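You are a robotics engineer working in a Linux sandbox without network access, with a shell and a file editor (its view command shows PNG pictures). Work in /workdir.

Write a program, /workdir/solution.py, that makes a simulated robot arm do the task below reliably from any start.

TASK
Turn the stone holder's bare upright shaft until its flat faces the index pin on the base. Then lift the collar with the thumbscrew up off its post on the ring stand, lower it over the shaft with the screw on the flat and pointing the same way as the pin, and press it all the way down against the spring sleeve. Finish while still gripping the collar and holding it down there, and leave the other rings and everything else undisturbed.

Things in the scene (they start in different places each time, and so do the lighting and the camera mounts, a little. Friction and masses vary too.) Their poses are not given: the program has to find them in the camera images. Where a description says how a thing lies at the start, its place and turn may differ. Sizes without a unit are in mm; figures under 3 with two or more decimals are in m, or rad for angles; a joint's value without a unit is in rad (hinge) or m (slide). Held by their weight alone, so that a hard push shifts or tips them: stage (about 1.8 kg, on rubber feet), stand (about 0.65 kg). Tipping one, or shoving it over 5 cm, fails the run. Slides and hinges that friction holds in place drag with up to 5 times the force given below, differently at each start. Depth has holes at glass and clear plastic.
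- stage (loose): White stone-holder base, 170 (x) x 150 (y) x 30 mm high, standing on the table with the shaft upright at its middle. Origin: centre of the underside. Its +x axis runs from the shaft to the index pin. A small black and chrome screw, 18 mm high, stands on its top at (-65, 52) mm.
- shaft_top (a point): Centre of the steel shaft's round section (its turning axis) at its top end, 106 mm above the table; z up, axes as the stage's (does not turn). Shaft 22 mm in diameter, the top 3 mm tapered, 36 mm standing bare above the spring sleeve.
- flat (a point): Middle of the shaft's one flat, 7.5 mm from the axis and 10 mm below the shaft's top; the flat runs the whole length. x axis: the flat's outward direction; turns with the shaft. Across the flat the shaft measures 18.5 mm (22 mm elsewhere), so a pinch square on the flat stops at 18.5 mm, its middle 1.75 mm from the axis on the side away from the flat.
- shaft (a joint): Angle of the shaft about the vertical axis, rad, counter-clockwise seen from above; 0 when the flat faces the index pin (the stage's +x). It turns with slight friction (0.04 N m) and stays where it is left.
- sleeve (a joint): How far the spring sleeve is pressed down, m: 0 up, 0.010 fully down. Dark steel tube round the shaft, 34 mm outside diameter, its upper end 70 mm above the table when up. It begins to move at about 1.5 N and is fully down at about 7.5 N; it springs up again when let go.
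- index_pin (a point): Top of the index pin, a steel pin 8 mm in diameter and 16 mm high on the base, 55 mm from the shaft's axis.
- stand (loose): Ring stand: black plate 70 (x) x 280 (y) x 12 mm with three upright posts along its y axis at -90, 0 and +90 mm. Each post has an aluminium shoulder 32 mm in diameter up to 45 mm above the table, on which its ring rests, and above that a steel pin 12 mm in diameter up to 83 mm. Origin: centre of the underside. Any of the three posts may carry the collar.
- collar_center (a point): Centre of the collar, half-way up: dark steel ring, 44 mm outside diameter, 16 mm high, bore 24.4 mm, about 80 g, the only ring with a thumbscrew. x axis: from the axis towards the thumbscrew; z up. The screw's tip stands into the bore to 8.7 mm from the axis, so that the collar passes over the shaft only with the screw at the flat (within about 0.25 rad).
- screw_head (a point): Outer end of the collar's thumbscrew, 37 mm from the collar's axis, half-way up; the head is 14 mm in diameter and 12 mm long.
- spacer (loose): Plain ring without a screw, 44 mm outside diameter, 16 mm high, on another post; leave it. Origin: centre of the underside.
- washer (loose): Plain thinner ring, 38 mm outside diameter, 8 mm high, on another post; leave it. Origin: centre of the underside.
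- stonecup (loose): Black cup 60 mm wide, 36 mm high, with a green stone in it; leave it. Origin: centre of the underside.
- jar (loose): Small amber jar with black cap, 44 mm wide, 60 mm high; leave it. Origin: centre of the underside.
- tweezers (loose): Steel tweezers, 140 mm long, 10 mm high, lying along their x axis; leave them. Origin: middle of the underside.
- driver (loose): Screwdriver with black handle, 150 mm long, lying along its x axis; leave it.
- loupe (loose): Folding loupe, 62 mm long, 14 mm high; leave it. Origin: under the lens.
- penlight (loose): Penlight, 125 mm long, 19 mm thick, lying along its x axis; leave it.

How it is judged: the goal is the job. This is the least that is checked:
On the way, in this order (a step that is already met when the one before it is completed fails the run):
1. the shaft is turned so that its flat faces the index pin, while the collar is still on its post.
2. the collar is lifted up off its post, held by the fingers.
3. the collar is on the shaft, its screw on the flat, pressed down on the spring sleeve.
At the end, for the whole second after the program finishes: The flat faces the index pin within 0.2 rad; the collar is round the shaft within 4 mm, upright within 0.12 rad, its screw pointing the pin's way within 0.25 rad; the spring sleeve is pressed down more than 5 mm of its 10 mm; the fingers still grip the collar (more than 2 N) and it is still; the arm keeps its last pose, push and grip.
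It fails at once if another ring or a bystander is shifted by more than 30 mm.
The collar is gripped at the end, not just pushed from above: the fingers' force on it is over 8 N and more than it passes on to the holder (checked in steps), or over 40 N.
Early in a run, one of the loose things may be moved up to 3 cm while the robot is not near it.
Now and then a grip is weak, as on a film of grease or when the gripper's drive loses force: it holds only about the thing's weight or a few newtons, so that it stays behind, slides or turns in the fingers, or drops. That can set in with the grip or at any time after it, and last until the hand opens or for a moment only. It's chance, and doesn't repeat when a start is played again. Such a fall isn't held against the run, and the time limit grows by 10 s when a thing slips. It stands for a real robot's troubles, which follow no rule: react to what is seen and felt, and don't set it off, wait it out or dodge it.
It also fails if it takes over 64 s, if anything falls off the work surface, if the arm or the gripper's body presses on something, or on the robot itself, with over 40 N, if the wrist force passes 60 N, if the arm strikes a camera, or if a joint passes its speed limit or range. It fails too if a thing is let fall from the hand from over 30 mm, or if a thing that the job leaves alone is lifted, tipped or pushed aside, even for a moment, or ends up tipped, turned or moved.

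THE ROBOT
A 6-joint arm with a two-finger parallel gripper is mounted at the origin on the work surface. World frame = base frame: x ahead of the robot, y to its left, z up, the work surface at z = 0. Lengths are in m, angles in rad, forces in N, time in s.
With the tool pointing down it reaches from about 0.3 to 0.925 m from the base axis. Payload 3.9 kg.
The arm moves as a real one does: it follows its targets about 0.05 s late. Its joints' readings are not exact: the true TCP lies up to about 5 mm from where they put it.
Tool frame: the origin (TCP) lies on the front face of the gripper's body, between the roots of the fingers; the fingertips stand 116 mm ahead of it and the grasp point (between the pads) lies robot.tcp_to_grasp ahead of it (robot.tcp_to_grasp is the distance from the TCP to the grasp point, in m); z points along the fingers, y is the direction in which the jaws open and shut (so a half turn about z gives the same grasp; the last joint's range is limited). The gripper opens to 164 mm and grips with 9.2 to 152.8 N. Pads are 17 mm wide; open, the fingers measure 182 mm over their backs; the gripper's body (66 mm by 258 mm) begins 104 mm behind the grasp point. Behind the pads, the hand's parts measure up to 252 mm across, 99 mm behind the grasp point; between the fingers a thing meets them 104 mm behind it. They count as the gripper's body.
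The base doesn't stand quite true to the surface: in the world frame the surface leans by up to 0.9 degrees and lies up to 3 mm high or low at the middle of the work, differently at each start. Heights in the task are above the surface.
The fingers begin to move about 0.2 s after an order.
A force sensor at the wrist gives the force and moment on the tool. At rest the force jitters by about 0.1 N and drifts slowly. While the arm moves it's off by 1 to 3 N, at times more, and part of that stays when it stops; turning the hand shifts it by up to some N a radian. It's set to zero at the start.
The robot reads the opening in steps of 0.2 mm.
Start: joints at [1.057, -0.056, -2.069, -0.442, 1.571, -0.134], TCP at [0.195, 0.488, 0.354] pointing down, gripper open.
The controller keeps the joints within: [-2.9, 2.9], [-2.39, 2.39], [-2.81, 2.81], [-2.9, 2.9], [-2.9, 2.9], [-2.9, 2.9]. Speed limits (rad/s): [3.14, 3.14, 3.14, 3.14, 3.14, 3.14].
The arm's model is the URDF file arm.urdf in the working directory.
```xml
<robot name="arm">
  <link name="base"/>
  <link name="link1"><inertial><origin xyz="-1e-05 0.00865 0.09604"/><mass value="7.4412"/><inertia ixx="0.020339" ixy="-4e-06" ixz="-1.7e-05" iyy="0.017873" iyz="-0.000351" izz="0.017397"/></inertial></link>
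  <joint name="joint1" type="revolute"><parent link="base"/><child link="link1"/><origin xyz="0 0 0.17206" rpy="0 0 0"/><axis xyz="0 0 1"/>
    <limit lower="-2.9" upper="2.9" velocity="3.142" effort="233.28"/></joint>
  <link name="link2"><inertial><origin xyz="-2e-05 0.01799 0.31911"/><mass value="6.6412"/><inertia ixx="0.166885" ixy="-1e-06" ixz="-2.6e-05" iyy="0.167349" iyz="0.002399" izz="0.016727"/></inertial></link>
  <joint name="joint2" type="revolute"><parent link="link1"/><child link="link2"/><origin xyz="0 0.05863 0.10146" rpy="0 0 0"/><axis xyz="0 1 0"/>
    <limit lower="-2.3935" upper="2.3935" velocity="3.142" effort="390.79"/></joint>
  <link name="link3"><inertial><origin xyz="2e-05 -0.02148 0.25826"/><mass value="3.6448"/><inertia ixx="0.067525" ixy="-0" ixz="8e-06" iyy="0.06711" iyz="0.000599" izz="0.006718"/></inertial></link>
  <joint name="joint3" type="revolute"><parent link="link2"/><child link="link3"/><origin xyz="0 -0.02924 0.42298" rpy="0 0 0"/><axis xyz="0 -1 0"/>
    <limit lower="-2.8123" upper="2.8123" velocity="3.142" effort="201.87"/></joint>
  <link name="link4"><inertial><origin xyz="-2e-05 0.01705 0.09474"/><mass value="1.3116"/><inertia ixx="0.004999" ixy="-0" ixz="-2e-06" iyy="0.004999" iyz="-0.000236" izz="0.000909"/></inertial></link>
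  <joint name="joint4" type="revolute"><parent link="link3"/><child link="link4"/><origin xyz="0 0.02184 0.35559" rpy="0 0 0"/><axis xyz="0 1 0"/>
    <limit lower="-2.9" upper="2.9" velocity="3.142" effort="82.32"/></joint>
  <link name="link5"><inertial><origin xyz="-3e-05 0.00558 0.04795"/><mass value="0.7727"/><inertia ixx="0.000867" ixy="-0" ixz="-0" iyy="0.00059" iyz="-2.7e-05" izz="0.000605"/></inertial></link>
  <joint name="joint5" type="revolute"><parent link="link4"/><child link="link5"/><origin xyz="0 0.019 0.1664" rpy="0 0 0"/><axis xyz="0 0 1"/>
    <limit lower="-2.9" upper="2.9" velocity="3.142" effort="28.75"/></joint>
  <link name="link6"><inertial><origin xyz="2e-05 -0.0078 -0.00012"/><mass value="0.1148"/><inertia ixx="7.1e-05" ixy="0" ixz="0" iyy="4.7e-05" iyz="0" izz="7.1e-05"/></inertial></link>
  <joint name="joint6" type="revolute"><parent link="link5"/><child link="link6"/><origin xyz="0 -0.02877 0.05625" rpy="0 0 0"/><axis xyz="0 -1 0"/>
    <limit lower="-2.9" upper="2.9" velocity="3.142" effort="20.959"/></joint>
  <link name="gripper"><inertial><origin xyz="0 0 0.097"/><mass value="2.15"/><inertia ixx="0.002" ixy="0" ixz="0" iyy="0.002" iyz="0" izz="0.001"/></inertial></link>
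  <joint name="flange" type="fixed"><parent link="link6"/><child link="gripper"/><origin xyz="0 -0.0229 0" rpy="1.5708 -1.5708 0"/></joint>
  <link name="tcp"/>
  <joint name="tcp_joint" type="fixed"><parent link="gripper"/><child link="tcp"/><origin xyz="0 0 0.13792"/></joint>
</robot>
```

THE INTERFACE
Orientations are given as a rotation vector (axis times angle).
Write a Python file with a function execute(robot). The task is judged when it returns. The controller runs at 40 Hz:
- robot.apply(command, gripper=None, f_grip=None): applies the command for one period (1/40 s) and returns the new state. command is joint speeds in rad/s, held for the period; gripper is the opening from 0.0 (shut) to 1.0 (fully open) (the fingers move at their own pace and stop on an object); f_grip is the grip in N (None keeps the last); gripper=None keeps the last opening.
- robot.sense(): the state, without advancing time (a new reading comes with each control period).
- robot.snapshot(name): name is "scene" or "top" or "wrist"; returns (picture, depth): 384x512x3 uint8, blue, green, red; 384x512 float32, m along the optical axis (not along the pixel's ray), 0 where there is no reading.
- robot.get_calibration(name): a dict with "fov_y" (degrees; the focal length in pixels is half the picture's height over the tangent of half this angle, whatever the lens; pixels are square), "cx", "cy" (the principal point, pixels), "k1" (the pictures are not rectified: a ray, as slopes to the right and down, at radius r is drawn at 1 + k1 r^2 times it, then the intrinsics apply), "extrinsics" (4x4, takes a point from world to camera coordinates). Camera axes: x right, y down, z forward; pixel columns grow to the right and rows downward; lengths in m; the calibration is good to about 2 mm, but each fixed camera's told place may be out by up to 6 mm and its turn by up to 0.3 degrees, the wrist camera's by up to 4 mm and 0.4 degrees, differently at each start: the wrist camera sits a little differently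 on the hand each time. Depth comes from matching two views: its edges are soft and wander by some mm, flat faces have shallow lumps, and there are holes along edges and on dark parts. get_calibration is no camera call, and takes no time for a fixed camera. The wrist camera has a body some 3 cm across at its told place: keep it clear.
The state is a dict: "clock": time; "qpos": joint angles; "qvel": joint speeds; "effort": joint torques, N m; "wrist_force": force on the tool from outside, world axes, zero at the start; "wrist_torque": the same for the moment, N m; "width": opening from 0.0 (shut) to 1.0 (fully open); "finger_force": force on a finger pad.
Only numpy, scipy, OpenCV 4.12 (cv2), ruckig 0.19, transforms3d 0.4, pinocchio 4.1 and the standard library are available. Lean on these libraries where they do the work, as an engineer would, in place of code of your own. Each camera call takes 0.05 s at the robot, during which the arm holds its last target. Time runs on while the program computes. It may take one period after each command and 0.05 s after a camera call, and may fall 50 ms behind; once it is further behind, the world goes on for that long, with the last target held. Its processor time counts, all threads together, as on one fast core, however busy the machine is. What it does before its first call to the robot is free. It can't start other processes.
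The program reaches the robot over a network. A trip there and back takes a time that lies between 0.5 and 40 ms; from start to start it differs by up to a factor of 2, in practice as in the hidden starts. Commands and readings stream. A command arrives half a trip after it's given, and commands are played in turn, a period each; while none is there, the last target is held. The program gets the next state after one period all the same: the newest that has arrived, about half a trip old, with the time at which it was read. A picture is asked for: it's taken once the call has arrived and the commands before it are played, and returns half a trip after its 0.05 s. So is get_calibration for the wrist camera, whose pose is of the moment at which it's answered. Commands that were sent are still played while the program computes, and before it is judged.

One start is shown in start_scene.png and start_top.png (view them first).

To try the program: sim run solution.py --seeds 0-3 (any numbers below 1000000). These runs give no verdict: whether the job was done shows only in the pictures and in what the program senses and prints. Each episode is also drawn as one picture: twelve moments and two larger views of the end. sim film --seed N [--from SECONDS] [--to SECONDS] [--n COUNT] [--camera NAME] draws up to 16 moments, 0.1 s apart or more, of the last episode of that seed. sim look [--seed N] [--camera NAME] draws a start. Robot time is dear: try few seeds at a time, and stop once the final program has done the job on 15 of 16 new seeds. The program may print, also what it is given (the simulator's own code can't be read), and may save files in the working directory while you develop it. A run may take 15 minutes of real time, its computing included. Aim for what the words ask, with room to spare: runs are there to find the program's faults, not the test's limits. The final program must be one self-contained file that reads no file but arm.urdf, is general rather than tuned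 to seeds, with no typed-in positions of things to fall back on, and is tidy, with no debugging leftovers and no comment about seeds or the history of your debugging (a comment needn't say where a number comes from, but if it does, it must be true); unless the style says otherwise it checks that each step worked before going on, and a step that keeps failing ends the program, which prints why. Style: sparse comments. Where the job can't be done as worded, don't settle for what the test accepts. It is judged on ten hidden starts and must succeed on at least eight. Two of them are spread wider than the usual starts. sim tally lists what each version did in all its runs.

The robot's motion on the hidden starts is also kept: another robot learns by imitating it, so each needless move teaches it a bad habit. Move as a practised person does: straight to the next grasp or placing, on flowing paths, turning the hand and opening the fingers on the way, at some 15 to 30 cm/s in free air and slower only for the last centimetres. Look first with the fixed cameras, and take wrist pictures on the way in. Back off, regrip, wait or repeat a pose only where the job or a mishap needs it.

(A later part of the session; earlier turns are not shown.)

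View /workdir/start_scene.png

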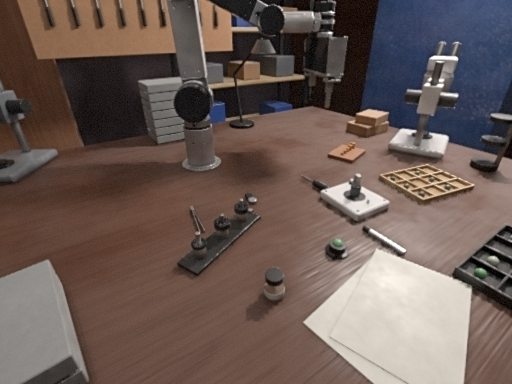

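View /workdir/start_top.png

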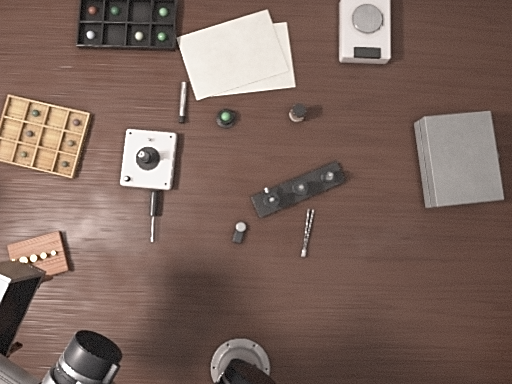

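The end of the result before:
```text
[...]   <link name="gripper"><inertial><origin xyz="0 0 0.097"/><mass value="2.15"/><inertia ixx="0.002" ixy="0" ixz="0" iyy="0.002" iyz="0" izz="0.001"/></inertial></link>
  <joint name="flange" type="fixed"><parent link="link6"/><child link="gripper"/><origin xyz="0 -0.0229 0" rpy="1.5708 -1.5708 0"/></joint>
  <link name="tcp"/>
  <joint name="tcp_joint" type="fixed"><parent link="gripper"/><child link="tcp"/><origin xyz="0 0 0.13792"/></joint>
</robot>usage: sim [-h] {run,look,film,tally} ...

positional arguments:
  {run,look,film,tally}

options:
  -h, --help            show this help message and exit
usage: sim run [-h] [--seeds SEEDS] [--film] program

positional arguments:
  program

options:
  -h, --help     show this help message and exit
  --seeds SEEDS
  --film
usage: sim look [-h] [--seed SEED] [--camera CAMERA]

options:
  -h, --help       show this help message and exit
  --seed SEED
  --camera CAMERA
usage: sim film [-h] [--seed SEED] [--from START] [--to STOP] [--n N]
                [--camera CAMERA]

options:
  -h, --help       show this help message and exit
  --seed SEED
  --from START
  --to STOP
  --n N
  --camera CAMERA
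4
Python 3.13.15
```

```bash
cd /workdir; mkdir -p dev data; cat > dev/cap0.py <<'E'
import numpy as np, pickle, time, os
def execute(robot):
    d={}
    print([a for a in dir(robot) if not a.startswith('_')], robot.tcp_to_grasp)
    print(robot.sense())
    for n in ("top","scene","wrist"):
        im,dp=robot.snapshot(n); c=robot.get_calibration(n); d[n]=(im,dp,c)
        print(n,c, np.linalg.inv(c['extrinsics']), robot.sense()['clock'])
    d['s']=robot.sense()
    pickle.dump(d,open('/workdir/data/c0_%d.pkl'%(time.time_ns()),'wb'))
E
time sim run dev/cap0.py --seeds 0-5; ls data pics; sim look --seed 1 --camera wrist
```

```text
seed 0: ran (1.52 s)
  peaks (forces smoothed over 0.04 s; joint_speed as a share of its limit): {'wrist_N': 0.03, 'joint_speed': 0.0}
  printed:
    ['Unreachable', 'apply', 'get_calibration', 'sense', 'snapshot', 'tcp_to_grasp'] 0.1042
    {'clock': 0.0, 'qpos': array([ 1.0567863 , -0.05598378, -2.06951334, -0.44137282,  1.57080073,
           -0.13423794]), 'qvel': array([ 0.00121724, -0.0004658 , -0.00206277, -0.00121289, -0.00152278,
            0.00010283]), 'effort': array([-4.86792126e-02, -2.69425884e+01,  2.94643428e+01, -7.81439141e+00,
           -8.06181198e-03,  5.40411371e-03]), 'wrist_force': array([0., 0., 0.]), 'wrist_torque': array([-5.19305724e-05, -7.30679744e-04,  4.41995776e-04]), 'finger_force': 0.0, 'width': 1.0001889552602705}
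    top {'fov_y': 49.09469784911157, 'cx': 255.00103997699958, 'cy': 190.20410021703177, 'k1': -0.04826976298692917, 'extrinsics': array([[-0.0073431 , -0.99995319, -0.00629983, -0.03600727],
           [-0.99458174,  0.00795668, -0.10365259,  0.54020228],
           [ 0.10369786,  0.00550456, -0.99459361,  1.17694063],
           [ 0.        ,  0.        ,  0.        ,  1.        ]])} [[-0.0073431  -0.99458174  0.10369786  0.41496469]
     [-0.99995319  0.00795668  0.00550456 -0.04678234]
     [-0.00629983 -0.10365259 -0.99459361  1.22634416]
     [ 0.          0.          0.          1.        ]] 0.0583
    scene {'fov_y': 70.75819651064069, 'cx': 257.37373729506476, 'cy': 191.29708194681757, 'k1': -0.02360017919047664, 'extrinsics': array([[ 0.5696185 ,  0.82184852,  0.00998896, -0.27584119],
           [ 0.43813153, -0.29333897, -0.84970172, -0.16363104],
           [-0.69539595,  0.4883823 , -0.52716905,  1.18360669],
           [ 0.        ,  0.        ,  0.        ,  1.        ]])} [[ 0.5696185   0.43813153 -0.69539595  1.05189145]
     [ 0.82184852 -0.29333897  0.4883823  -0.39935224]
     [ 0.00998896 -0.84970172 -0.52716905  0.48767861]
     [ 0.          0.          0.          1.        ]] 0.125
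    wrist {'fov_y': 59.26973487928073, 'cx': 251.33547035793913, 'cy': 187.5934730597807, 'k1': -0.09121618844542885, 'extrinsics': array([[ 0.9287819 , -0.37062537, -0.00101271, -0.01545409],
           [-0.36111649, -0.90556104,  0.22260745,  0.4823781 ],
           [-0.08342104, -0.20638807, -0.97490764,  0.59330867],
           [ 0.        ,  0.        ,  0.        ,  1.        ]])} [[ 0.9287819  -0.36111649 -0.08342104  0.23804259]
     [-0.37062537 -0.90556104 -0.20638807  0.55354697]
     [-0.00101271  0.22260745 -0.97490764  0.47102455]
     [ 0.          0.          0.          1.        ]] 0.2083
seed 1: ran (1.51 s)
  peaks (forces smoothed over 0.04 s; joint_speed as a share of its limit): {'wrist_N': 0.04, 'joint_speed': 0.0}
  printed:
    ['Unreachable', 'apply', 'get_calibration', 'sense', 'snapshot', 'tcp_to_grasp'] 0.1042
    {'clock': 0.0, 'qpos': array([ 1.05680745, -0.05622056, -2.06954229, -0.4413867 ,  1.57080822,
           -0.13419114]), 'qvel': array([-0.00031002, -0.00025139, -0.00181328, -0.00050939,  0.00212658,
            0.00162854]), 'effort': array([-3.34415076e-01, -3.10588983e+01,  2.96587785e+01, -7.85469855e+00,
           -1.16559303e-02,  1.25170521e-02]), 'wrist_force': array([0., 0., 0.]), 'wrist_torque': array([0.00846899, 0.00564567, 0.00319121]), 'finger_force': 0.0, 'width': 1.0001889552602705}
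    top {'fov_y': 49.09469784911157, 'cx': 255.00103997699958, 'cy': 190.20410021703177, 'k1': -0.04826976298692917, 'extrinsics': array([[-2.04268934e-02, -9.99791070e-01, -7.47176671e-04,
            -1.59171539e-02],
           [-9.94777206e-01,  2.03991958e-02, -1.00010918e-01,
             5.34799570e-01],
           [ 1.00005264e-01, -1.29963803e-03, -9.94986059e-01,
             1.19938345e+00],
           [ 0.00000000e+00,  0.00000000e+00,  0.00000000e+00,
             1.00000000e+00]])} [[-2.04268934e-02 -9.94777206e-01  1.00005264e-01  4.11736626e-01]
     [-9.99791070e-01  2.03991958e-02 -1.29963803e-03 -2.52645452e-02]
     [-7.47176671e-04 -1.00010918e-01 -9.94986059e-01  1.24684371e+00]
     [ 0.00000000e+00  0.00000000e+00  0.00000000e+00  1.00000000e+00]] 0.0583
    scene {'fov_y': 70.75819651064069, 'cx': 257.37373729506476, 'cy': 191.29708194681757, 'k1': -0.02360017919047664, 'extrinsics': array([[ 0.59550668,  0.80334926, -0.00132943, -0.29469769],
           [ 0.3846184 , -0.28656199, -0.87746847, -0.13738471],
           [-0.70529461,  0.52202701, -0.47963248,  1.17991274],
           [ 0.        ,  0.        ,  0.        ,  1.        ]])} [[ 0.59550668  0.3846184  -0.70529461  1.06052123]
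     [ 0.80334926 -0.28656199  0.52202701 -0.41857038]
     [-0.00132943 -0.87746847 -0.47963248  0.44498194]
     [ 0.          0.          0.          1.        ]] 0.125
    wrist {'fov_y': 59.26973487928073, 'cx': 251.33547035793913, 'cy': 187.5934730597807, 'k1': -0.09121618844542885, 'extrinsics': array([[ 9.28783361e-01, -3.70621799e-01, -9.74795586e-04,
            -1.54617858e-02],
           [-3.61145862e-01, -9.05621256e-01,  2.22314660e-01,
             4.82455825e-01],
           [-8.32774548e-02, -2.06130114e-01, -9.74974483e-01,
             5.93326265e-01],
           [ 0.00000000e+00,  0.00000000e+00,  0.00000000e+00,
             1.00000000e+00]])} [[ 9.28783361e-01 -3.61145862e-01 -8.32774548e-02  2.38008275e-01]
     [-3.70621799e-01 -9.05621256e-01 -2.06130114e-01  5.53494186e-01]
     [-9.74795586e-04  2.22314660e-01 -9.74974483e-01  4.71205893e-01]
     [ 0.00000000e+00  0.00000000e+00  0.00000000e+00  1.00000000e+00]] 0.2
seed 2: ran (1.5 s)
  peaks (forces smoothed over 0.04 s; joint_speed as a share of its limit): {'wrist_N': 0.04, 'joint_speed': 0.0}
  printed:
    ['Unreachable', 'apply', 'get_calibration', 'sense', 'snapshot', 'tcp_to_grasp'] 0.1042
    {'clock': 0.0, 'qpos': array([ 1.05682657, -0.05622831, -2.06952621, -0.44137369,  1.57078588,
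           -0.13417725]), 'qvel': array([-0.00027745, -0.00138242,  0.00099601,  0.00086106,  0.00067978,
           -0.00116407]), 'effort': array([ 2.11141042e-02, -3.17790894e+01,  2.94248059e+01, -7.80709723e+00,
           -2.14725627e-03, -9.77227360e-03]), 'wrist_force': array([0., 0., 0.]), 'wrist_torque': array([-0.00013001,  0.00123036,  0.00092781]), 'finger_force': 0.0, 'width': 1.0001889552602705}
    top {'fov_y': 49.09469784911157, 'cx': 255.00103997699958, 'cy': 190.20410021703177, 'k1': -0.04826976298692917, 'extrinsics': array([[ 0.01207085, -0.99979827,  0.01605335, -0.04781001],
           [-0.99378607, -0.01377174, -0.11045174,  0.53962592],
           [ 0.11065054, -0.01462035, -0.99375183,  1.19867356],
           [ 0.        ,  0.        ,  0.        ,  1.        ]])} [[ 0.01207085 -0.99378607  0.11065054  0.40421596]
     [-0.99979827 -0.01377174 -0.01462035 -0.02284375]
     [ 0.01605335 -0.11045174 -0.99375183  1.25155418]
     [ 0.          0.          0.          1.        ]] 0.0583
    scene {'fov_y': 70.75819651064069, 'cx': 257.37373729506476, 'cy': 191.29708194681757, 'k1': -0.02360017919047664, 'extrinsics': array([[ 0.5551401 ,  0.83166846, -0.01212634, -0.2613284 ],
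           [ 0.42895904, -0.29876079, -0.8524882 , -0.17516836],
           [-0.71261042,  0.46804868, -0.52260579,  1.19140553],
           [ 0.        ,  0.        ,  0.        ,  1.        ]])} [[ 0.5551401   0.42895904 -0.71261042  1.06922192]
     [ 0.83166846 -0.29876079  0.46804868 -0.39263064]
     [-0.01212634 -0.8524882  -0.52260579  0.47013752]
     [ 0.          0.          0.          1.        ]] 0.1167
    wrist {'fov_y': 59.26973487928073, 'cx': 251.33547035793913, 'cy': 187.5934730597807, 'k1': -0.09121618844542885, 'extrinsics': array([[ 9.28781670e-01, -3.70626049e-01, -9.70383646e-04,
            -1.54614912e-02],
           [-3.61151637e-01, -9.05621027e-01,  2.22306207e-01,
             4.82461672e-01],
           [-8.32712709e-02, -2.06123474e-01, -9.74976414e-01,
             5.93325468e-01],
           [ 0.00000000e+00,  0.00000000e+00,  0.00000000e+00,
             1.00000000e+00]])} [[ 9.28781670e-01 -3.61151637e-01 -8.32712709e-02  2.38009138e-01]
     [-3.70626049e-01 -9.05621027e-01 -2.06123474e-01  5.53495311e-01]
     [-9.70383646e-04  2.22306207e-01 -9.74976414e-01  4.71209109e-01]
     [ 0.00000000e+00  0.00000000e+00  0.00000000e+00  1.00000000e+00]] 0.1917
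seed 3: ran (1.51 s)
  peaks (forces smoothed over 0.04 s; joint_speed as a share of its limit): {'wrist_N': 0.03, 'joint_speed': 0.0}
  printed:
    ['Unreachable', 'apply', 'get_calibration', 'sense', 'snapshot', 'tcp_to_grasp'] 0.1042
    {'clock': 0.0, 'qpos': array([ 1.0568047 , -0.05623164, -2.06954323, -0.44137599,  1.57082283,
           -0.13420023]), 'qvel': array([-0.00097975,  0.00045879,  0.00054124,  0.00233246, -0.00042273,
           -0.00140764]), 'effort': array([ 3.82311182e-01, -3.18265573e+01,  2.94099879e+01, -7.78926810e+00,
            4.58194700e-02, -1.83160239e-03]), 'wrist_force': array([0., 0., 0.]), 'wrist_torque': array([-0.00666717,  0.00104426,  0.00508255]), 'finger_force': 0.0, 'width': 1.0001889552602705}
    top {'fov_y': 49.09469784911157, 'cx': 255.00103997699958, 'cy': 190.20410021703177, 'k1': -0.04826976298692917, 'extrinsics': array([[ 0.02351505, -0.99964871, -0.0122271 , -0.0254254 ],
           [-0.99534906, -0.02226752, -0.09372518,  0.51730969],
           [ 0.09341998,  0.01437418, -0.99552302,  1.20419912],
           [ 0.        ,  0.        ,  0.        ,  1.        ]])} [[ 0.02351505 -0.99534906  0.09341998  0.40300532]
     [-0.99964871 -0.02226752  0.01437418 -0.03120664]
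     [-0.0122271  -0.09372518 -0.99552302  1.24698201]
     [ 0.          0.          0.          1.        ]] 0.0583
    scene {'fov_y': 70.75819651064069, 'cx': 257.37373729506476, 'cy': 191.29708194681757, 'k1': -0.02360017919047664, 'extrinsics': array([[ 0.56585662,  0.82448022,  0.00621735, -0.26935413],
           [ 0.44269288, -0.29744976, -0.84589991, -0.18614143],
           [-0.69557839,  0.48141044, -0.53330544,  1.1909149 ],
           [ 0.        ,  0.        ,  0.        ,  1.        ]])} [[ 0.56585662  0.44269288 -0.69557839  1.06319397]
     [ 0.82448022 -0.29744976  0.48141044 -0.40660943]
     [ 0.00621735 -0.84589991 -0.53330544  0.47933905]
     [ 0.          0.          0.          1.        ]] 0.1167
    wrist {'fov_y': 59.26973487928073, 'cx': 251.33547035793913, 'cy': 187.5934730597807, 'k1': -0.09121618844542885, 'extrinsics': array([[ 9.28780010e-01, -3.70630223e-01, -9.64150719e-04,
            -1.54678904e-02],
           [-3.61157059e-01, -9.05619054e-01,  2.22305437e-01,
             4.82461372e-01],
           [-8.32662671e-02, -2.06124636e-01, -9.74976596e-01,
             5.93327928e-01],
           [ 0.00000000e+00,  0.00000000e+00,  0.00000000e+00,
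             1.00000000e+00]])} [[ 9.28780010e-01 -3.61157059e-01 -8.32662671e-02  2.38014799e-01]
     [-3.70630223e-01 -9.05619054e-01 -2.06124636e-01  5.53492847e-01]
     [-9.64150719e-04  2.22305437e-01 -9.74976596e-01  4.71212144e-01]
     [ 0.00000000e+00  0.00000000e+00  0.00000000e+00  1.00000000e+00]] 0.2
seed 4: ran (1.52 s)
  peaks (forces smoothed over 0.04 s; joint_speed as a share of its limit): {'wrist_N': 0.05, 'joint_speed': 0.0}
  printed:
    ['Unreachable', 'apply', 'get_calibration', 'sense', 'snapshot', 'tcp_to_grasp'] 0.1042
    {'clock': 0.0, 'qpos': array([ 1.05681032, -0.05622003, -2.06953567, -0.4413587 ,  1.57081012,
           -0.13420156]), 'qvel': array([-0.00029338, -0.00013714, -0.00026153, -0.00090899, -0.00156169,
            0.00018938]), 'effort': array([-2.29792169e-01, -3.10896914e+01,  2.96467680e+01, -7.85136040e+00,
           -2.52849703e-02, -7.48432701e-03]), 'wrist_force': array([0., 0., 0.]), 'wrist_torque': array([ 0.0011827 , -0.00221205,  0.01035131]), 'finger_force': 0.0, 'width': 1.0001889552602705}
    top {'fov_y': 49.09469784911157, 'cx': 255.00103997699958, 'cy': 190.20410021703177, 'k1': -0.04826976298692917, 'extrinsics': array([[ 0.01312109, -0.99981406, -0.01413113, -0.02300963],
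           [-0.99398824, -0.01150574, -0.10888066,  0.54310627],
           [ 0.10869782,  0.01547481, -0.99395438,  1.19905373],
           [ 0.        ,  0.        ,  0.        ,  1.        ]])} [[ 0.01312109 -0.99398824  0.10869782  0.40980863]
     [-0.99981406 -0.01150574  0.01547481 -0.03531164]
     [-0.01413113 -0.10888066 -0.99395438  1.25061333]
     [ 0.          0.          0.          1.        ]] 0.0583
    scene {'fov_y': 70.75819651064069, 'cx': 257.37373729506476, 'cy': 191.29708194681757, 'k1': -0.02360017919047664, 'extrinsics': array([[ 0.55769821,  0.82980634, -0.01985321, -0.27404535],
           [ 0.39872005, -0.28879744, -0.87041275, -0.12336232],
           [-0.72800757,  0.47751176, -0.49192224,  1.19385183],
           [ 0.        ,  0.        ,  0.        ,  1.        ]])} [[ 0.55769821  0.39872005 -0.72800757  1.0711548 ]
     [ 0.82980634 -0.28879744  0.47751176 -0.37830045]
     [-0.01985321 -0.87041275 -0.49192224  0.47446545]
     [ 0.          0.          0.          1.        ]] 0.125
    wrist {'fov_y': 59.26973487928073, 'cx': 251.33547035793913, 'cy': 187.5934730597807, 'k1': -0.09121618844542885, 'extrinsics': array([[ 9.28782894e-01, -3.70622975e-01, -9.72998190e-04,
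            -1.54630913e-02],
           [-3.61147468e-01, -9.05620868e-01,  2.22313629e-01,
             4.82455754e-01],
           [-8.32757061e-02, -2.06129700e-01, -9.74974720e-01,
             5.93326350e-01],
           [ 0.00000000e+00,  0.00000000e+00,  0.00000000e+00,
             1.00000000e+00]])} [[ 9.28782894e-01 -3.61147468e-01 -8.32757061e-02  2.38009199e-01]
     [-3.70622975e-01 -9.05620868e-01 -2.06129700e-01  5.53493204e-01]
     [-9.72998190e-04  2.22313629e-01 -9.74974720e-01  4.71206657e-01]
     [ 0.00000000e+00  0.00000000e+00  0.00000000e+00  1.00000000e+00]] 0.2083
seed 5: ran (1.5 s)
  peaks (forces smoothed over 0.04 s; joint_speed as a share of its limit): {'wrist_N': 0.03, 'joint_speed': 0.0}
  printed:
    ['Unreachable', 'apply', 'get_calibration', 'sense', 'snapshot', 'tcp_to_grasp'] 0.1042
    {'clock': 0.0, 'qpos': array([ 1.05681208, -0.05624615, -2.06953586, -0.44140258,  1.57081375,
           -0.13422361]), 'qvel': array([ 4.23700854e-04,  1.54357902e-03, -9.44829428e-04, -1.49866733e-03,
            9.12957791e-04,  4.26226461e-05]), 'effort': array([-7.42252115e-02, -3.18455632e+01,  2.93979201e+01, -7.79314823e+00,
           -2.94966995e-02,  6.29375487e-03]), 'wrist_force': array([0., 0., 0.]), 'wrist_torque': array([-0.009962  , -0.00350375, -0.0008499 ]), 'finger_force': 0.0, 'width': 1.0001889552602705}
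    top {'fov_y': 49.09469784911157, 'cx': 255.00103997699958, 'cy': 190.20410021703177, 'k1': -0.04826976298692917, 'extrinsics': array([[-0.01609999, -0.99986165,  0.00417902, -0.02954074],
           [-0.99503982,  0.01561172, -0.09824478,  0.52810019],
           [ 0.09816594, -0.00574003, -0.99515351,  1.18820359],
           [ 0.        ,  0.        ,  0.        ,  1.        ]])} [[-0.01609999 -0.99503982  0.09816594  0.40836399]
     [-0.99986165  0.01561172 -0.00574003 -0.03096088]
     [ 0.00417902 -0.09824478 -0.99515351  1.2344515 ]
     [ 0.          0.          0.          1.        ]] 0.0583
    scene {'fov_y': 70.75819651064069, 'cx': 257.37373729506476, 'cy': 191.29708194681757, 'k1': -0.02360017919047664, 'extrinsics': array([[ 0.5789426 ,  0.81493616,  0.02654268, -0.28756591],
           [ 0.42472023, -0.27361981, -0.86298605, -0.15755086],
           [-0.69601594,  0.5108926 , -0.50453004,  1.18521723],
           [ 0.        ,  0.        ,  0.        ,  1.        ]])} [[ 0.5789426   0.42472023 -0.69601594  1.05832928]
     [ 0.81493616 -0.27361981  0.5108926  -0.41427989]
     [ 0.02654268 -0.86298605 -0.50453004  0.46964627]
     [ 0.          0.          0.          1.        ]] 0.125
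    wrist {'fov_y': 59.26973487928073, 'cx': 251.33547035793913, 'cy': 187.5934730597807, 'k1': -0.09121618844542885, 'extrinsics': array([[ 9.28782096e-01, -3.70624977e-01, -9.71768842e-04,
            -1.54616046e-02],
           [-3.61150310e-01, -9.05621566e-01,  2.22306170e-01,
             4.82461728e-01],
           [-8.32722739e-02, -2.06123036e-01, -9.74976422e-01,
             5.93326006e-01],
           [ 0.00000000e+00,  0.00000000e+00,  0.00000000e+00,
             1.00000000e+00]])} [[ 9.28782096e-01 -3.61150310e-01 -8.32722739e-02  2.38009270e-01]
     [-3.70624977e-01 -9.05621566e-01 -2.06123036e-01  5.53495446e-01]
     [-9.71768842e-04  2.22306170e-01 -9.74976422e-01  4.71209622e-01]
     [ 0.00000000e+00  0.00000000e+00  0.00000000e+00  1.00000000e+00]] 0.2
6 run
data:
c0_1799188549107777456.pkl
c0_1799188549260587007.pkl
c0_1799188549272297766.pkl
c0_1799188549322938343.pkl
c0_1799188551420935068.pkl
c0_1799188551656611954.pkl

pics:
picture: /workdir/pics/look_1.png

real	0m5.502s
user	0m0.017s
sys	0m0.008s
```

```bash
cd /workdir; cat > dev/common.py <<'E'
import numpy as np, cv2, pickle, glob
def rays(c):
    f=192/np.tan(np.radians(c['fov_y'])/2)
    u,v=np.meshgrid(np.arange(512.),np.arange(384.))
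    xd=(u-c['cx'])/f; yd=(v-c['cy'])/f; x,y=xd.copy(),yd.copy()
    for i in range(8):
        s=1+c['k1']*(x*x+y*y); x,y=xd/s,yd/s
    return np.dstack([x,y,np.ones_like(x)])
def cloud(dp,c):
    T=np.linalg.inv(c['extrinsics'])
    return (rays(c)*dp[...,None])@T[:3,:3].T+T[:3,3]
def hm(z,dp,lo=-.01,hi=.12):
    o=cv2.applyColorMap(np.clip((z-lo)/(hi-lo)*255,0,255).astype(np.uint8),cv2.COLORMAP_TURBO); o[dp==0]=255; return o
E
cat > dev/v0.py <<'E'
from common import *
import pinocchio as pin
rows=[]
for f in sorted(glob.glob('data/c0*')):
    d=pickle.load(open(f,'rb')); im,dp,c=d['top']
    rows.append(np.hstack([im,hm(cloud(dp,c)[...,2],dp)]))
cv2.imwrite('pics/a.png',np.vstack([np.hstack(rows[i:i+2]) for i in (0,2,4)]))
im,dp,c=d['wrist']; a=np.hstack([im,hm(cloud(dp,c)[...,2],dp)])
m=pin.buildModelFromUrdf('arm.urdf');D=m.createData();pin.framesForwardKinematics(m,D,d['s']['qpos']);T=D.oMf[m.getFrameId('tcp')].homogeneous
np.set_printoptions(precision=4,suppress=True);print(T,np.linalg.inv(T)@np.linalg.inv(c['extrinsics']))
im,dp,c=d['scene']; b=np.hstack([im,hm(cloud(dp,c)[...,2],dp)])
cv2.imwrite('pics/b.png',np.vstack([a,b]))
E
python dev/v0.py
```

View /workdir/pics/a.png

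View /workdir/pics/b.png

```text
[[ 0.3708  0.9287 -0.0005  0.1945]
 [ 0.9287 -0.3708 -0.0009  0.4873]
 [-0.0011 -0.0001 -1.      0.3538]
 [ 0.      0.      0.      1.    ]] [[ 0.0001 -0.9752 -0.2213  0.0774]
 [ 1.      0.0003 -0.0008  0.0159]
 [ 0.0008 -0.2213  0.9752 -0.1175]
 [ 0.      0.      0.      1.    ]]
```

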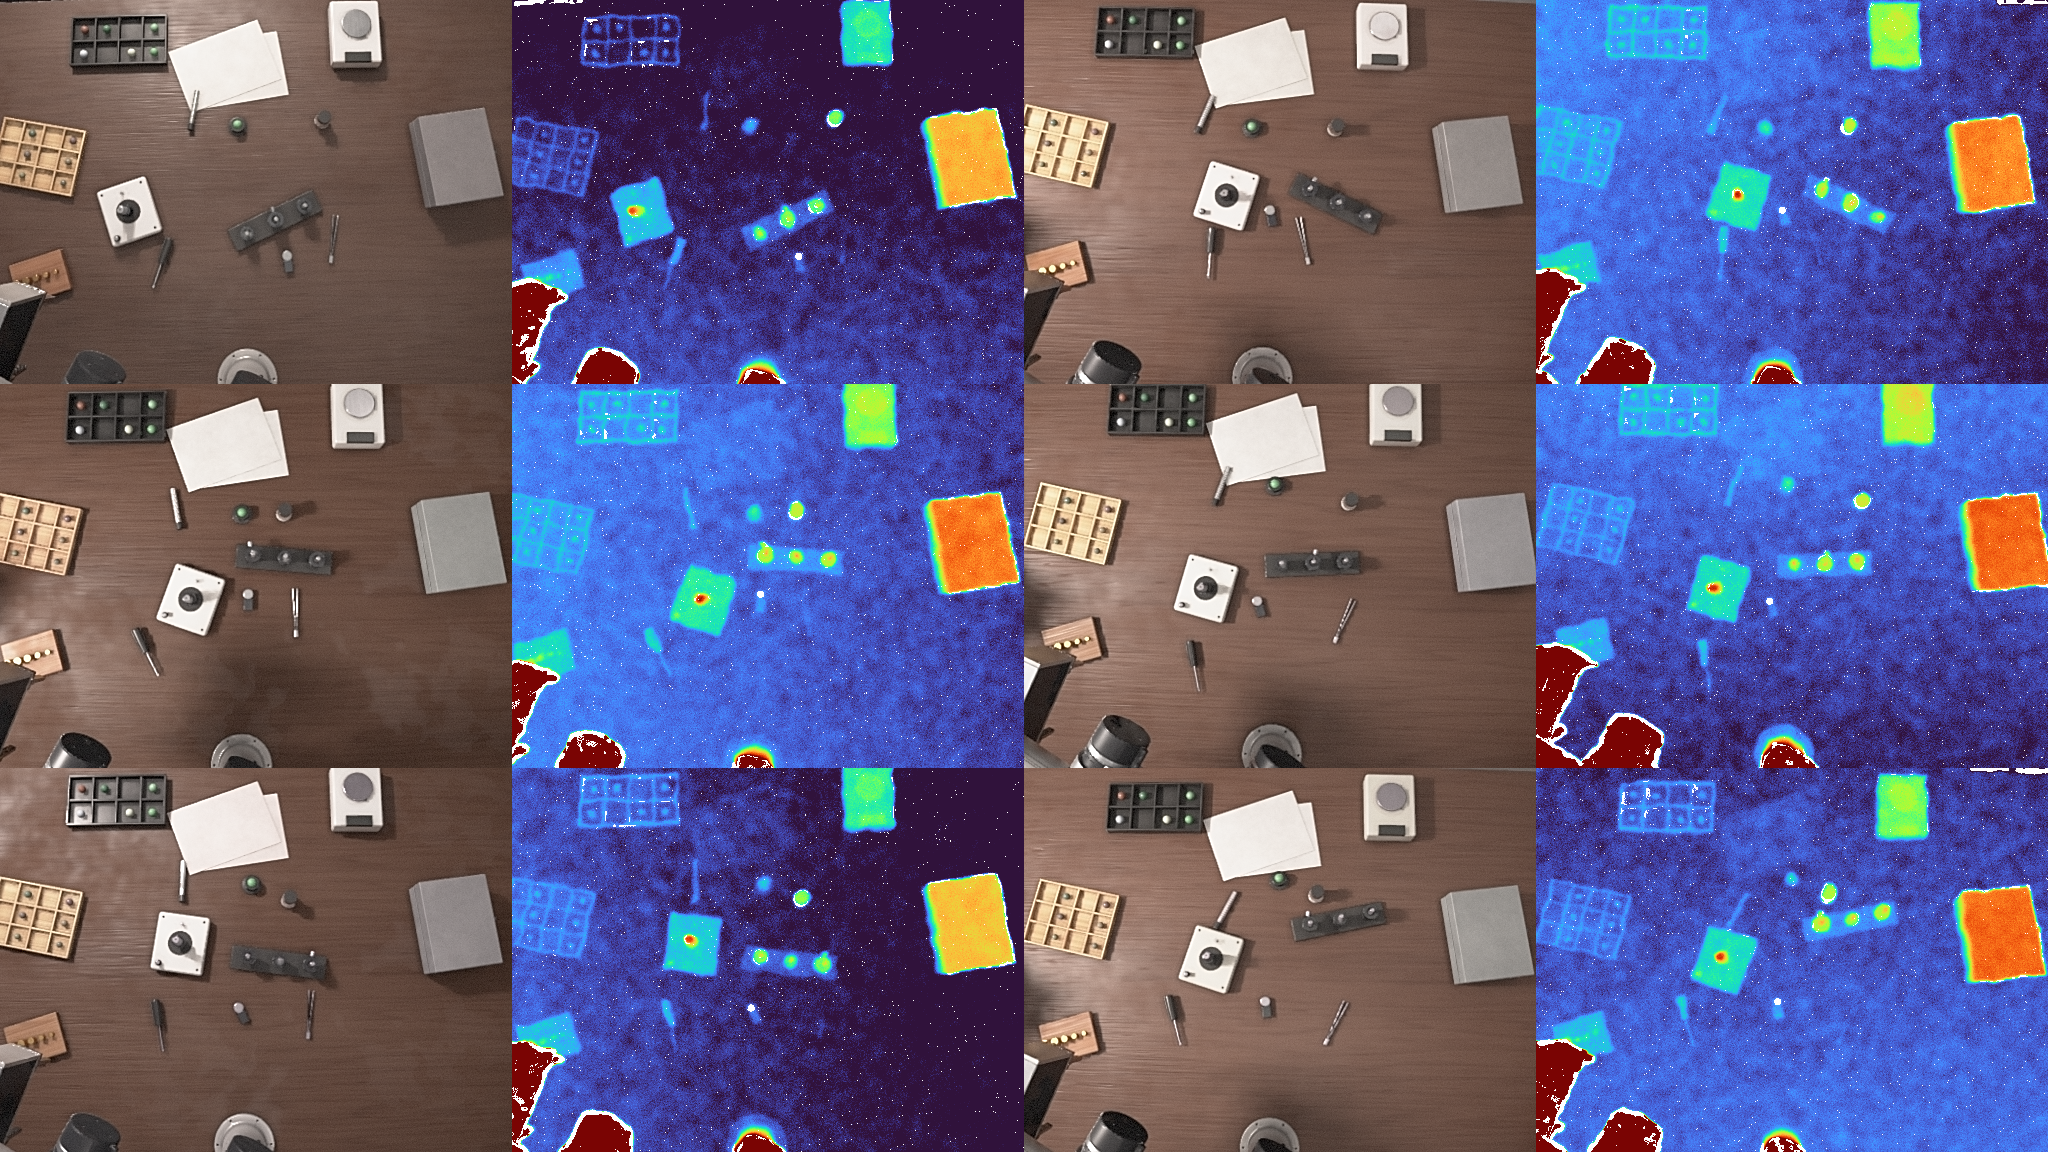

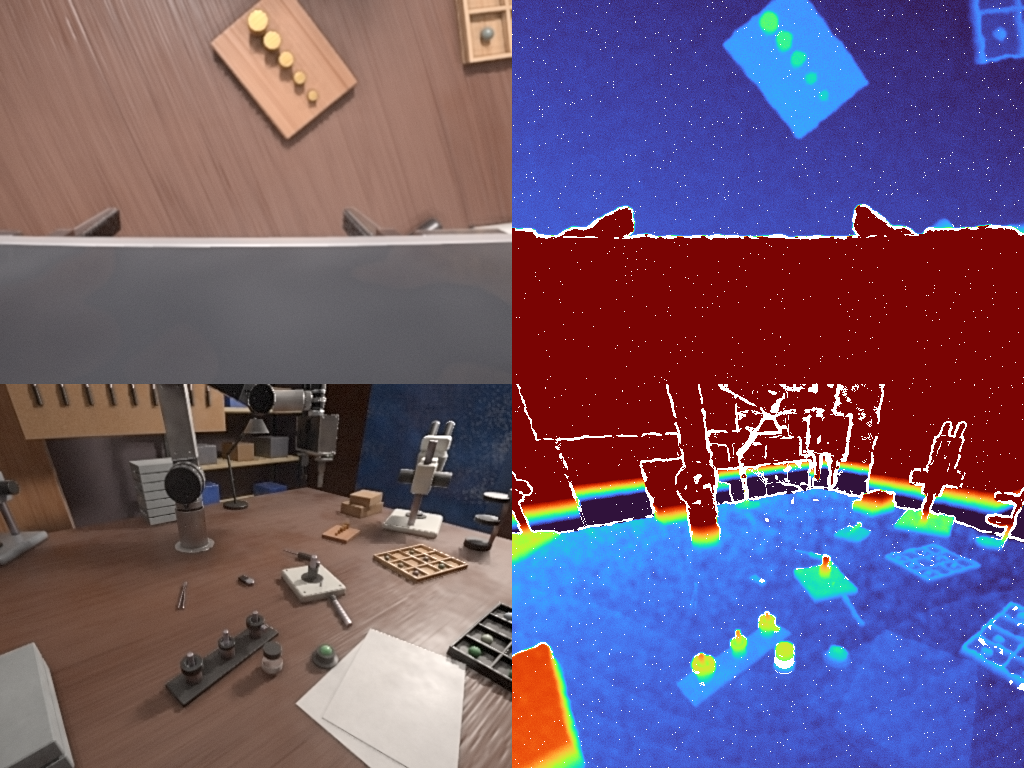

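```bash
cd /workdir; cat > dev/v1.py <<'E'
from common import *
rows=[]
for f in sorted(glob.glob('data/c0*'))[:4]:
    d=pickle.load(open(f,'rb')); im,dp,c=d['top']
    a=cv2.resize(im[140:260,90:370],None,fx=3.5,fy=3.5,interpolation=cv2.INTER_CUBIC)
    im,dp,c=d['scene']
    b=cv2.resize(im[160:280,140:420],None,fx=3.5,fy=3.5,interpolation=cv2.INTER_CUBIC)
    rows.append(np.hstack([a,b]))
cv2.imwrite('pics/a.png',np.vstack(rows))
E
python dev/v1.py
cat > dev/cap1.py <<'E'
import numpy as np, pickle, time, os, cv2, itertools
import pinocchio as pin
from ruckig import Ruckig, InputParameter, OutputParameter, Result
from scipy import ndimage as ndi
M=pin.buildModelFromUrdf('arm.urdf');D=M.createData();F=M.getFrameId('tcp')
def fk(q):
    pin.framesForwardKinematics(M,D,q);return D.oMf[F].homogeneous.copy()
def rays(c):
    f=192/np.tan(np.radians(c['fov_y'])/2)
    u,v=np.meshgrid(np.arange(512.),np.arange(384.))
    xd=(u-c['cx'])/f; yd=(v-c['cy'])/f; x,y=xd.copy(),yd.copy()
    for i in range(4):
        s=1+c['k1']*(x*x+y*y); x,y=xd/s,yd/s
    return np.dstack([x,y,np.ones_like(x)])
def execute(robot):
    log=[]
    def snap(n,tag=''):
        im,dp=robot.snapshot(n); c=robot.get_calibration(n); log.append((n,tag,im,dp,c,robot.sense())); return im,dp,c
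    im,dp,c=snap('top'); snap('scene'); snap('wrist','start')
    T=np.linalg.inv(c['extrinsics']);P=(rays(c)*dp[...,None])@T[:3,:3].T+T[:3,3]
    S=P[::4,::4][dp[::4,::4]>0];A=np.c_[S[:,:2],np.ones(len(S))];w=np.array([0,0,np.median(S[:,2])])
    for t in(.03,.015,.008,.006):
        k=abs(S[:,2]-A@w)<t;w=np.linalg.lstsq(A[k],S[k,2],rcond=None)[0]
    h=np.where(dp>0,P[...,2]-P[...,:2]@w[:2]-w[2],0).astype(np.float32);h=cv2.medianBlur(h,3)
    n,lab,st,ce=cv2.connectedComponentsWithStats((h>.04).astype(np.uint8))
    B=[(P[(lab==i)&(dp>0)&(h>.75*h[lab==i].max())].mean(0)[:2],h[lab==i].max(),st[i,4]) for i in range(1,n) if 30<st[i,4]<700]
    print(B)
    sh=max([b for b in B if b[1]<.12],key=lambda b:b[1])[0]
    tri=min(itertools.permutations(B,3),key=lambda t:np.linalg.norm(t[0][0]+t[2][0]-2*t[1][0])+abs(np.linalg.norm(t[0][0]-t[2][0])-.18))
    col=max(tri,key=lambda b:b[2])[0]
    q=robot.sense()['qpos'].copy();T=fk(q)
    x=np.r_[T[:3,3]+T[:3,2]*.1042,np.arctan2(T[1,0],T[0,0])]
    def move(t,g):
        nonlocal q,x
        o=Ruckig(4,.025);i=InputParameter(4);out=OutputParameter(4)
        i.current_position=x;i.target_position=t;i.max_velocity=[.25]*3+[1.5];i.max_acceleration=[1]*3+[5];i.max_jerk=[6]*3+[30]
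        while 1:
            r=o.update(i,out);out.pass_to_input(i);x=np.array(out.new_position)
            cs,sn=np.cos(x[3]),np.sin(x[3]);R=np.array([[cs,sn,0],[sn,-cs,0],[0,0,-1]]);p=x[:3]-R[:,2]*.1042;qn=q.copy()
            for k in range(3):
                T=fk(qn);J=pin.computeFrameJacobian(M,D,qn,F,pin.LOCAL_WORLD_ALIGNED)
                qn+=np.linalg.solve(J,np.r_[p-T[:3,3],pin.log3(R@T[:3,:3].T)])
            robot.apply((qn-q)*40,gripper=g/.164);q=qn
            if r!=Result.Working:break
        for k in range(6):robot.apply(np.zeros(6))
    move([sh[0]-.06,sh[1]+.05,.22,.5],.05);snap('wrist','s0')
    move([*sh,.18,0],.05);snap('wrist','s1')
    move([*sh,.135,0],.05);snap('wrist','s2')
    move([*sh,.135,-1.5],.05);snap('wrist','s3')
    move([*sh,.135,1.5],.05);snap('wrist','s4')
    move([*col,.15,0],.07);snap('wrist','c0')
    move([*col,.11,0],.07);snap('wrist','c1')
    pickle.dump(log,open('/workdir/data/c1_%d.pkl'%(abs(c['extrinsics'][0,3])*1e6),'wb'))
E
time sim run dev/cap1.py --seeds 0-3; ls data
```

View /workdir/pics/a.png

```text
seed 0: ran (12.24 s)
  peaks (forces smoothed over 0.04 s; joint_speed as a share of its limit): {'wrist_N': 2.92, 'joint_speed': 0.48}
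  printed:
    [(array([ 0.72017705, -0.12478326]), np.float32(0.060063574), np.int32(153)), (array([ 0.5939662, -0.0373375]), np.float32(0.069397494), np.int32(212)), (array([ 0.58817926, -0.12240239]), np.float32(0.07171731), np.int32(122)), (array([ 0.57767166, -0.21248217]), np.float32(0.07266428), np.int32(177)), (array([0.46855546, 0.1394391 ]), np.float32(0.10764215), np.int32(163)), (array([0.1168408 , 0.52552231]), np.float32(0.2851968), np.int32(84)), (array([9.65822375e-02, 6.58020651e-05]), np.float32(0.3033154), np.int32(623))]
seed 1: ran (12.6 s)
  peaks (forces smoothed over 0.04 s; joint_speed as a share of its limit): {'wrist_N': 2.42, 'joint_speed': 0.48}
  printed:
    [(array([ 0.74364159, -0.22984368]), np.float32(0.06345958), np.int32(144)), (array([ 0.48729246, -0.16759852]), np.float32(0.06741413), np.int32(151)), (array([0.48042147, 0.34730797]), np.float32(0.10311739), np.int32(211)), (array([ 0.45191053, -0.08348779]), np.float32(0.069307745), np.int32(211)), (array([ 0.41134292, -0.00247971]), np.float32(0.06653552), np.int32(115)), (array([0.08129507, 0.00227405]), np.float32(0.3086477), np.int32(655))]
seed 2: ran (12.54 s)
  peaks (forces smoothed over 0.04 s; joint_speed as a share of its limit): {'wrist_N': 3.03, 'joint_speed': 0.48}
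  printed:
    [(array([ 0.73075282, -0.20861996]), np.float32(0.06248088), np.int32(133)), (array([ 0.54121364, -0.12821509]), np.float32(0.06530212), np.int32(144)), (array([0.51931785, 0.10730897]), np.float32(0.10444326), np.int32(121)), (array([ 0.50170532, -0.21066783]), np.float32(0.072943084), np.int32(196)), (array([ 0.46531897, -0.29431109]), np.float32(0.07006975), np.int32(102)), (array([0.16585308, 0.37161138]), np.float32(0.5537589), np.int32(141))]
seed 3: ran (12.52 s)
  peaks (forces smoothed over 0.04 s; joint_speed as a share of its limit): {'wrist_N': 3.13, 'joint_speed': 0.48}
  printed:
    [(array([ 0.73305092, -0.21409095]), np.float32(0.061435707), np.int32(142)), (array([ 0.54702407, -0.10847703]), np.float32(0.067624815), np.int32(181)), (array([ 0.55768333, -0.20106973]), np.float32(0.07241508), np.int32(188)), (array([ 0.54587298, -0.02103603]), np.float32(0.06800842), np.int32(91)), (array([0.46915906, 0.19772076]), np.float32(0.104382545), np.int32(195))]
seed 0 drawn, picture: /workdir/pics/film_10_0.png
seed 1 drawn, picture: /workdir/pics/film_10_1.png
seed 2 drawn, picture: /workdir/pics/film_10_2.png
seed 3 drawn, picture: /workdir/pics/film_10_3.png
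4 run
c0_1799188549107777456.pkl
c0_1799188549260587007.pkl
c0_1799188549272297766.pkl
c0_1799188549322938343.pkl
c0_1799188551420935068.pkl
c0_1799188551656611954.pkl
c1_15917.pkl
c1_25425.pkl
c1_36007.pkl
c1_47810.pkl

real	0m9.746s
user	0m0.012s
sys	0m0.008s
```

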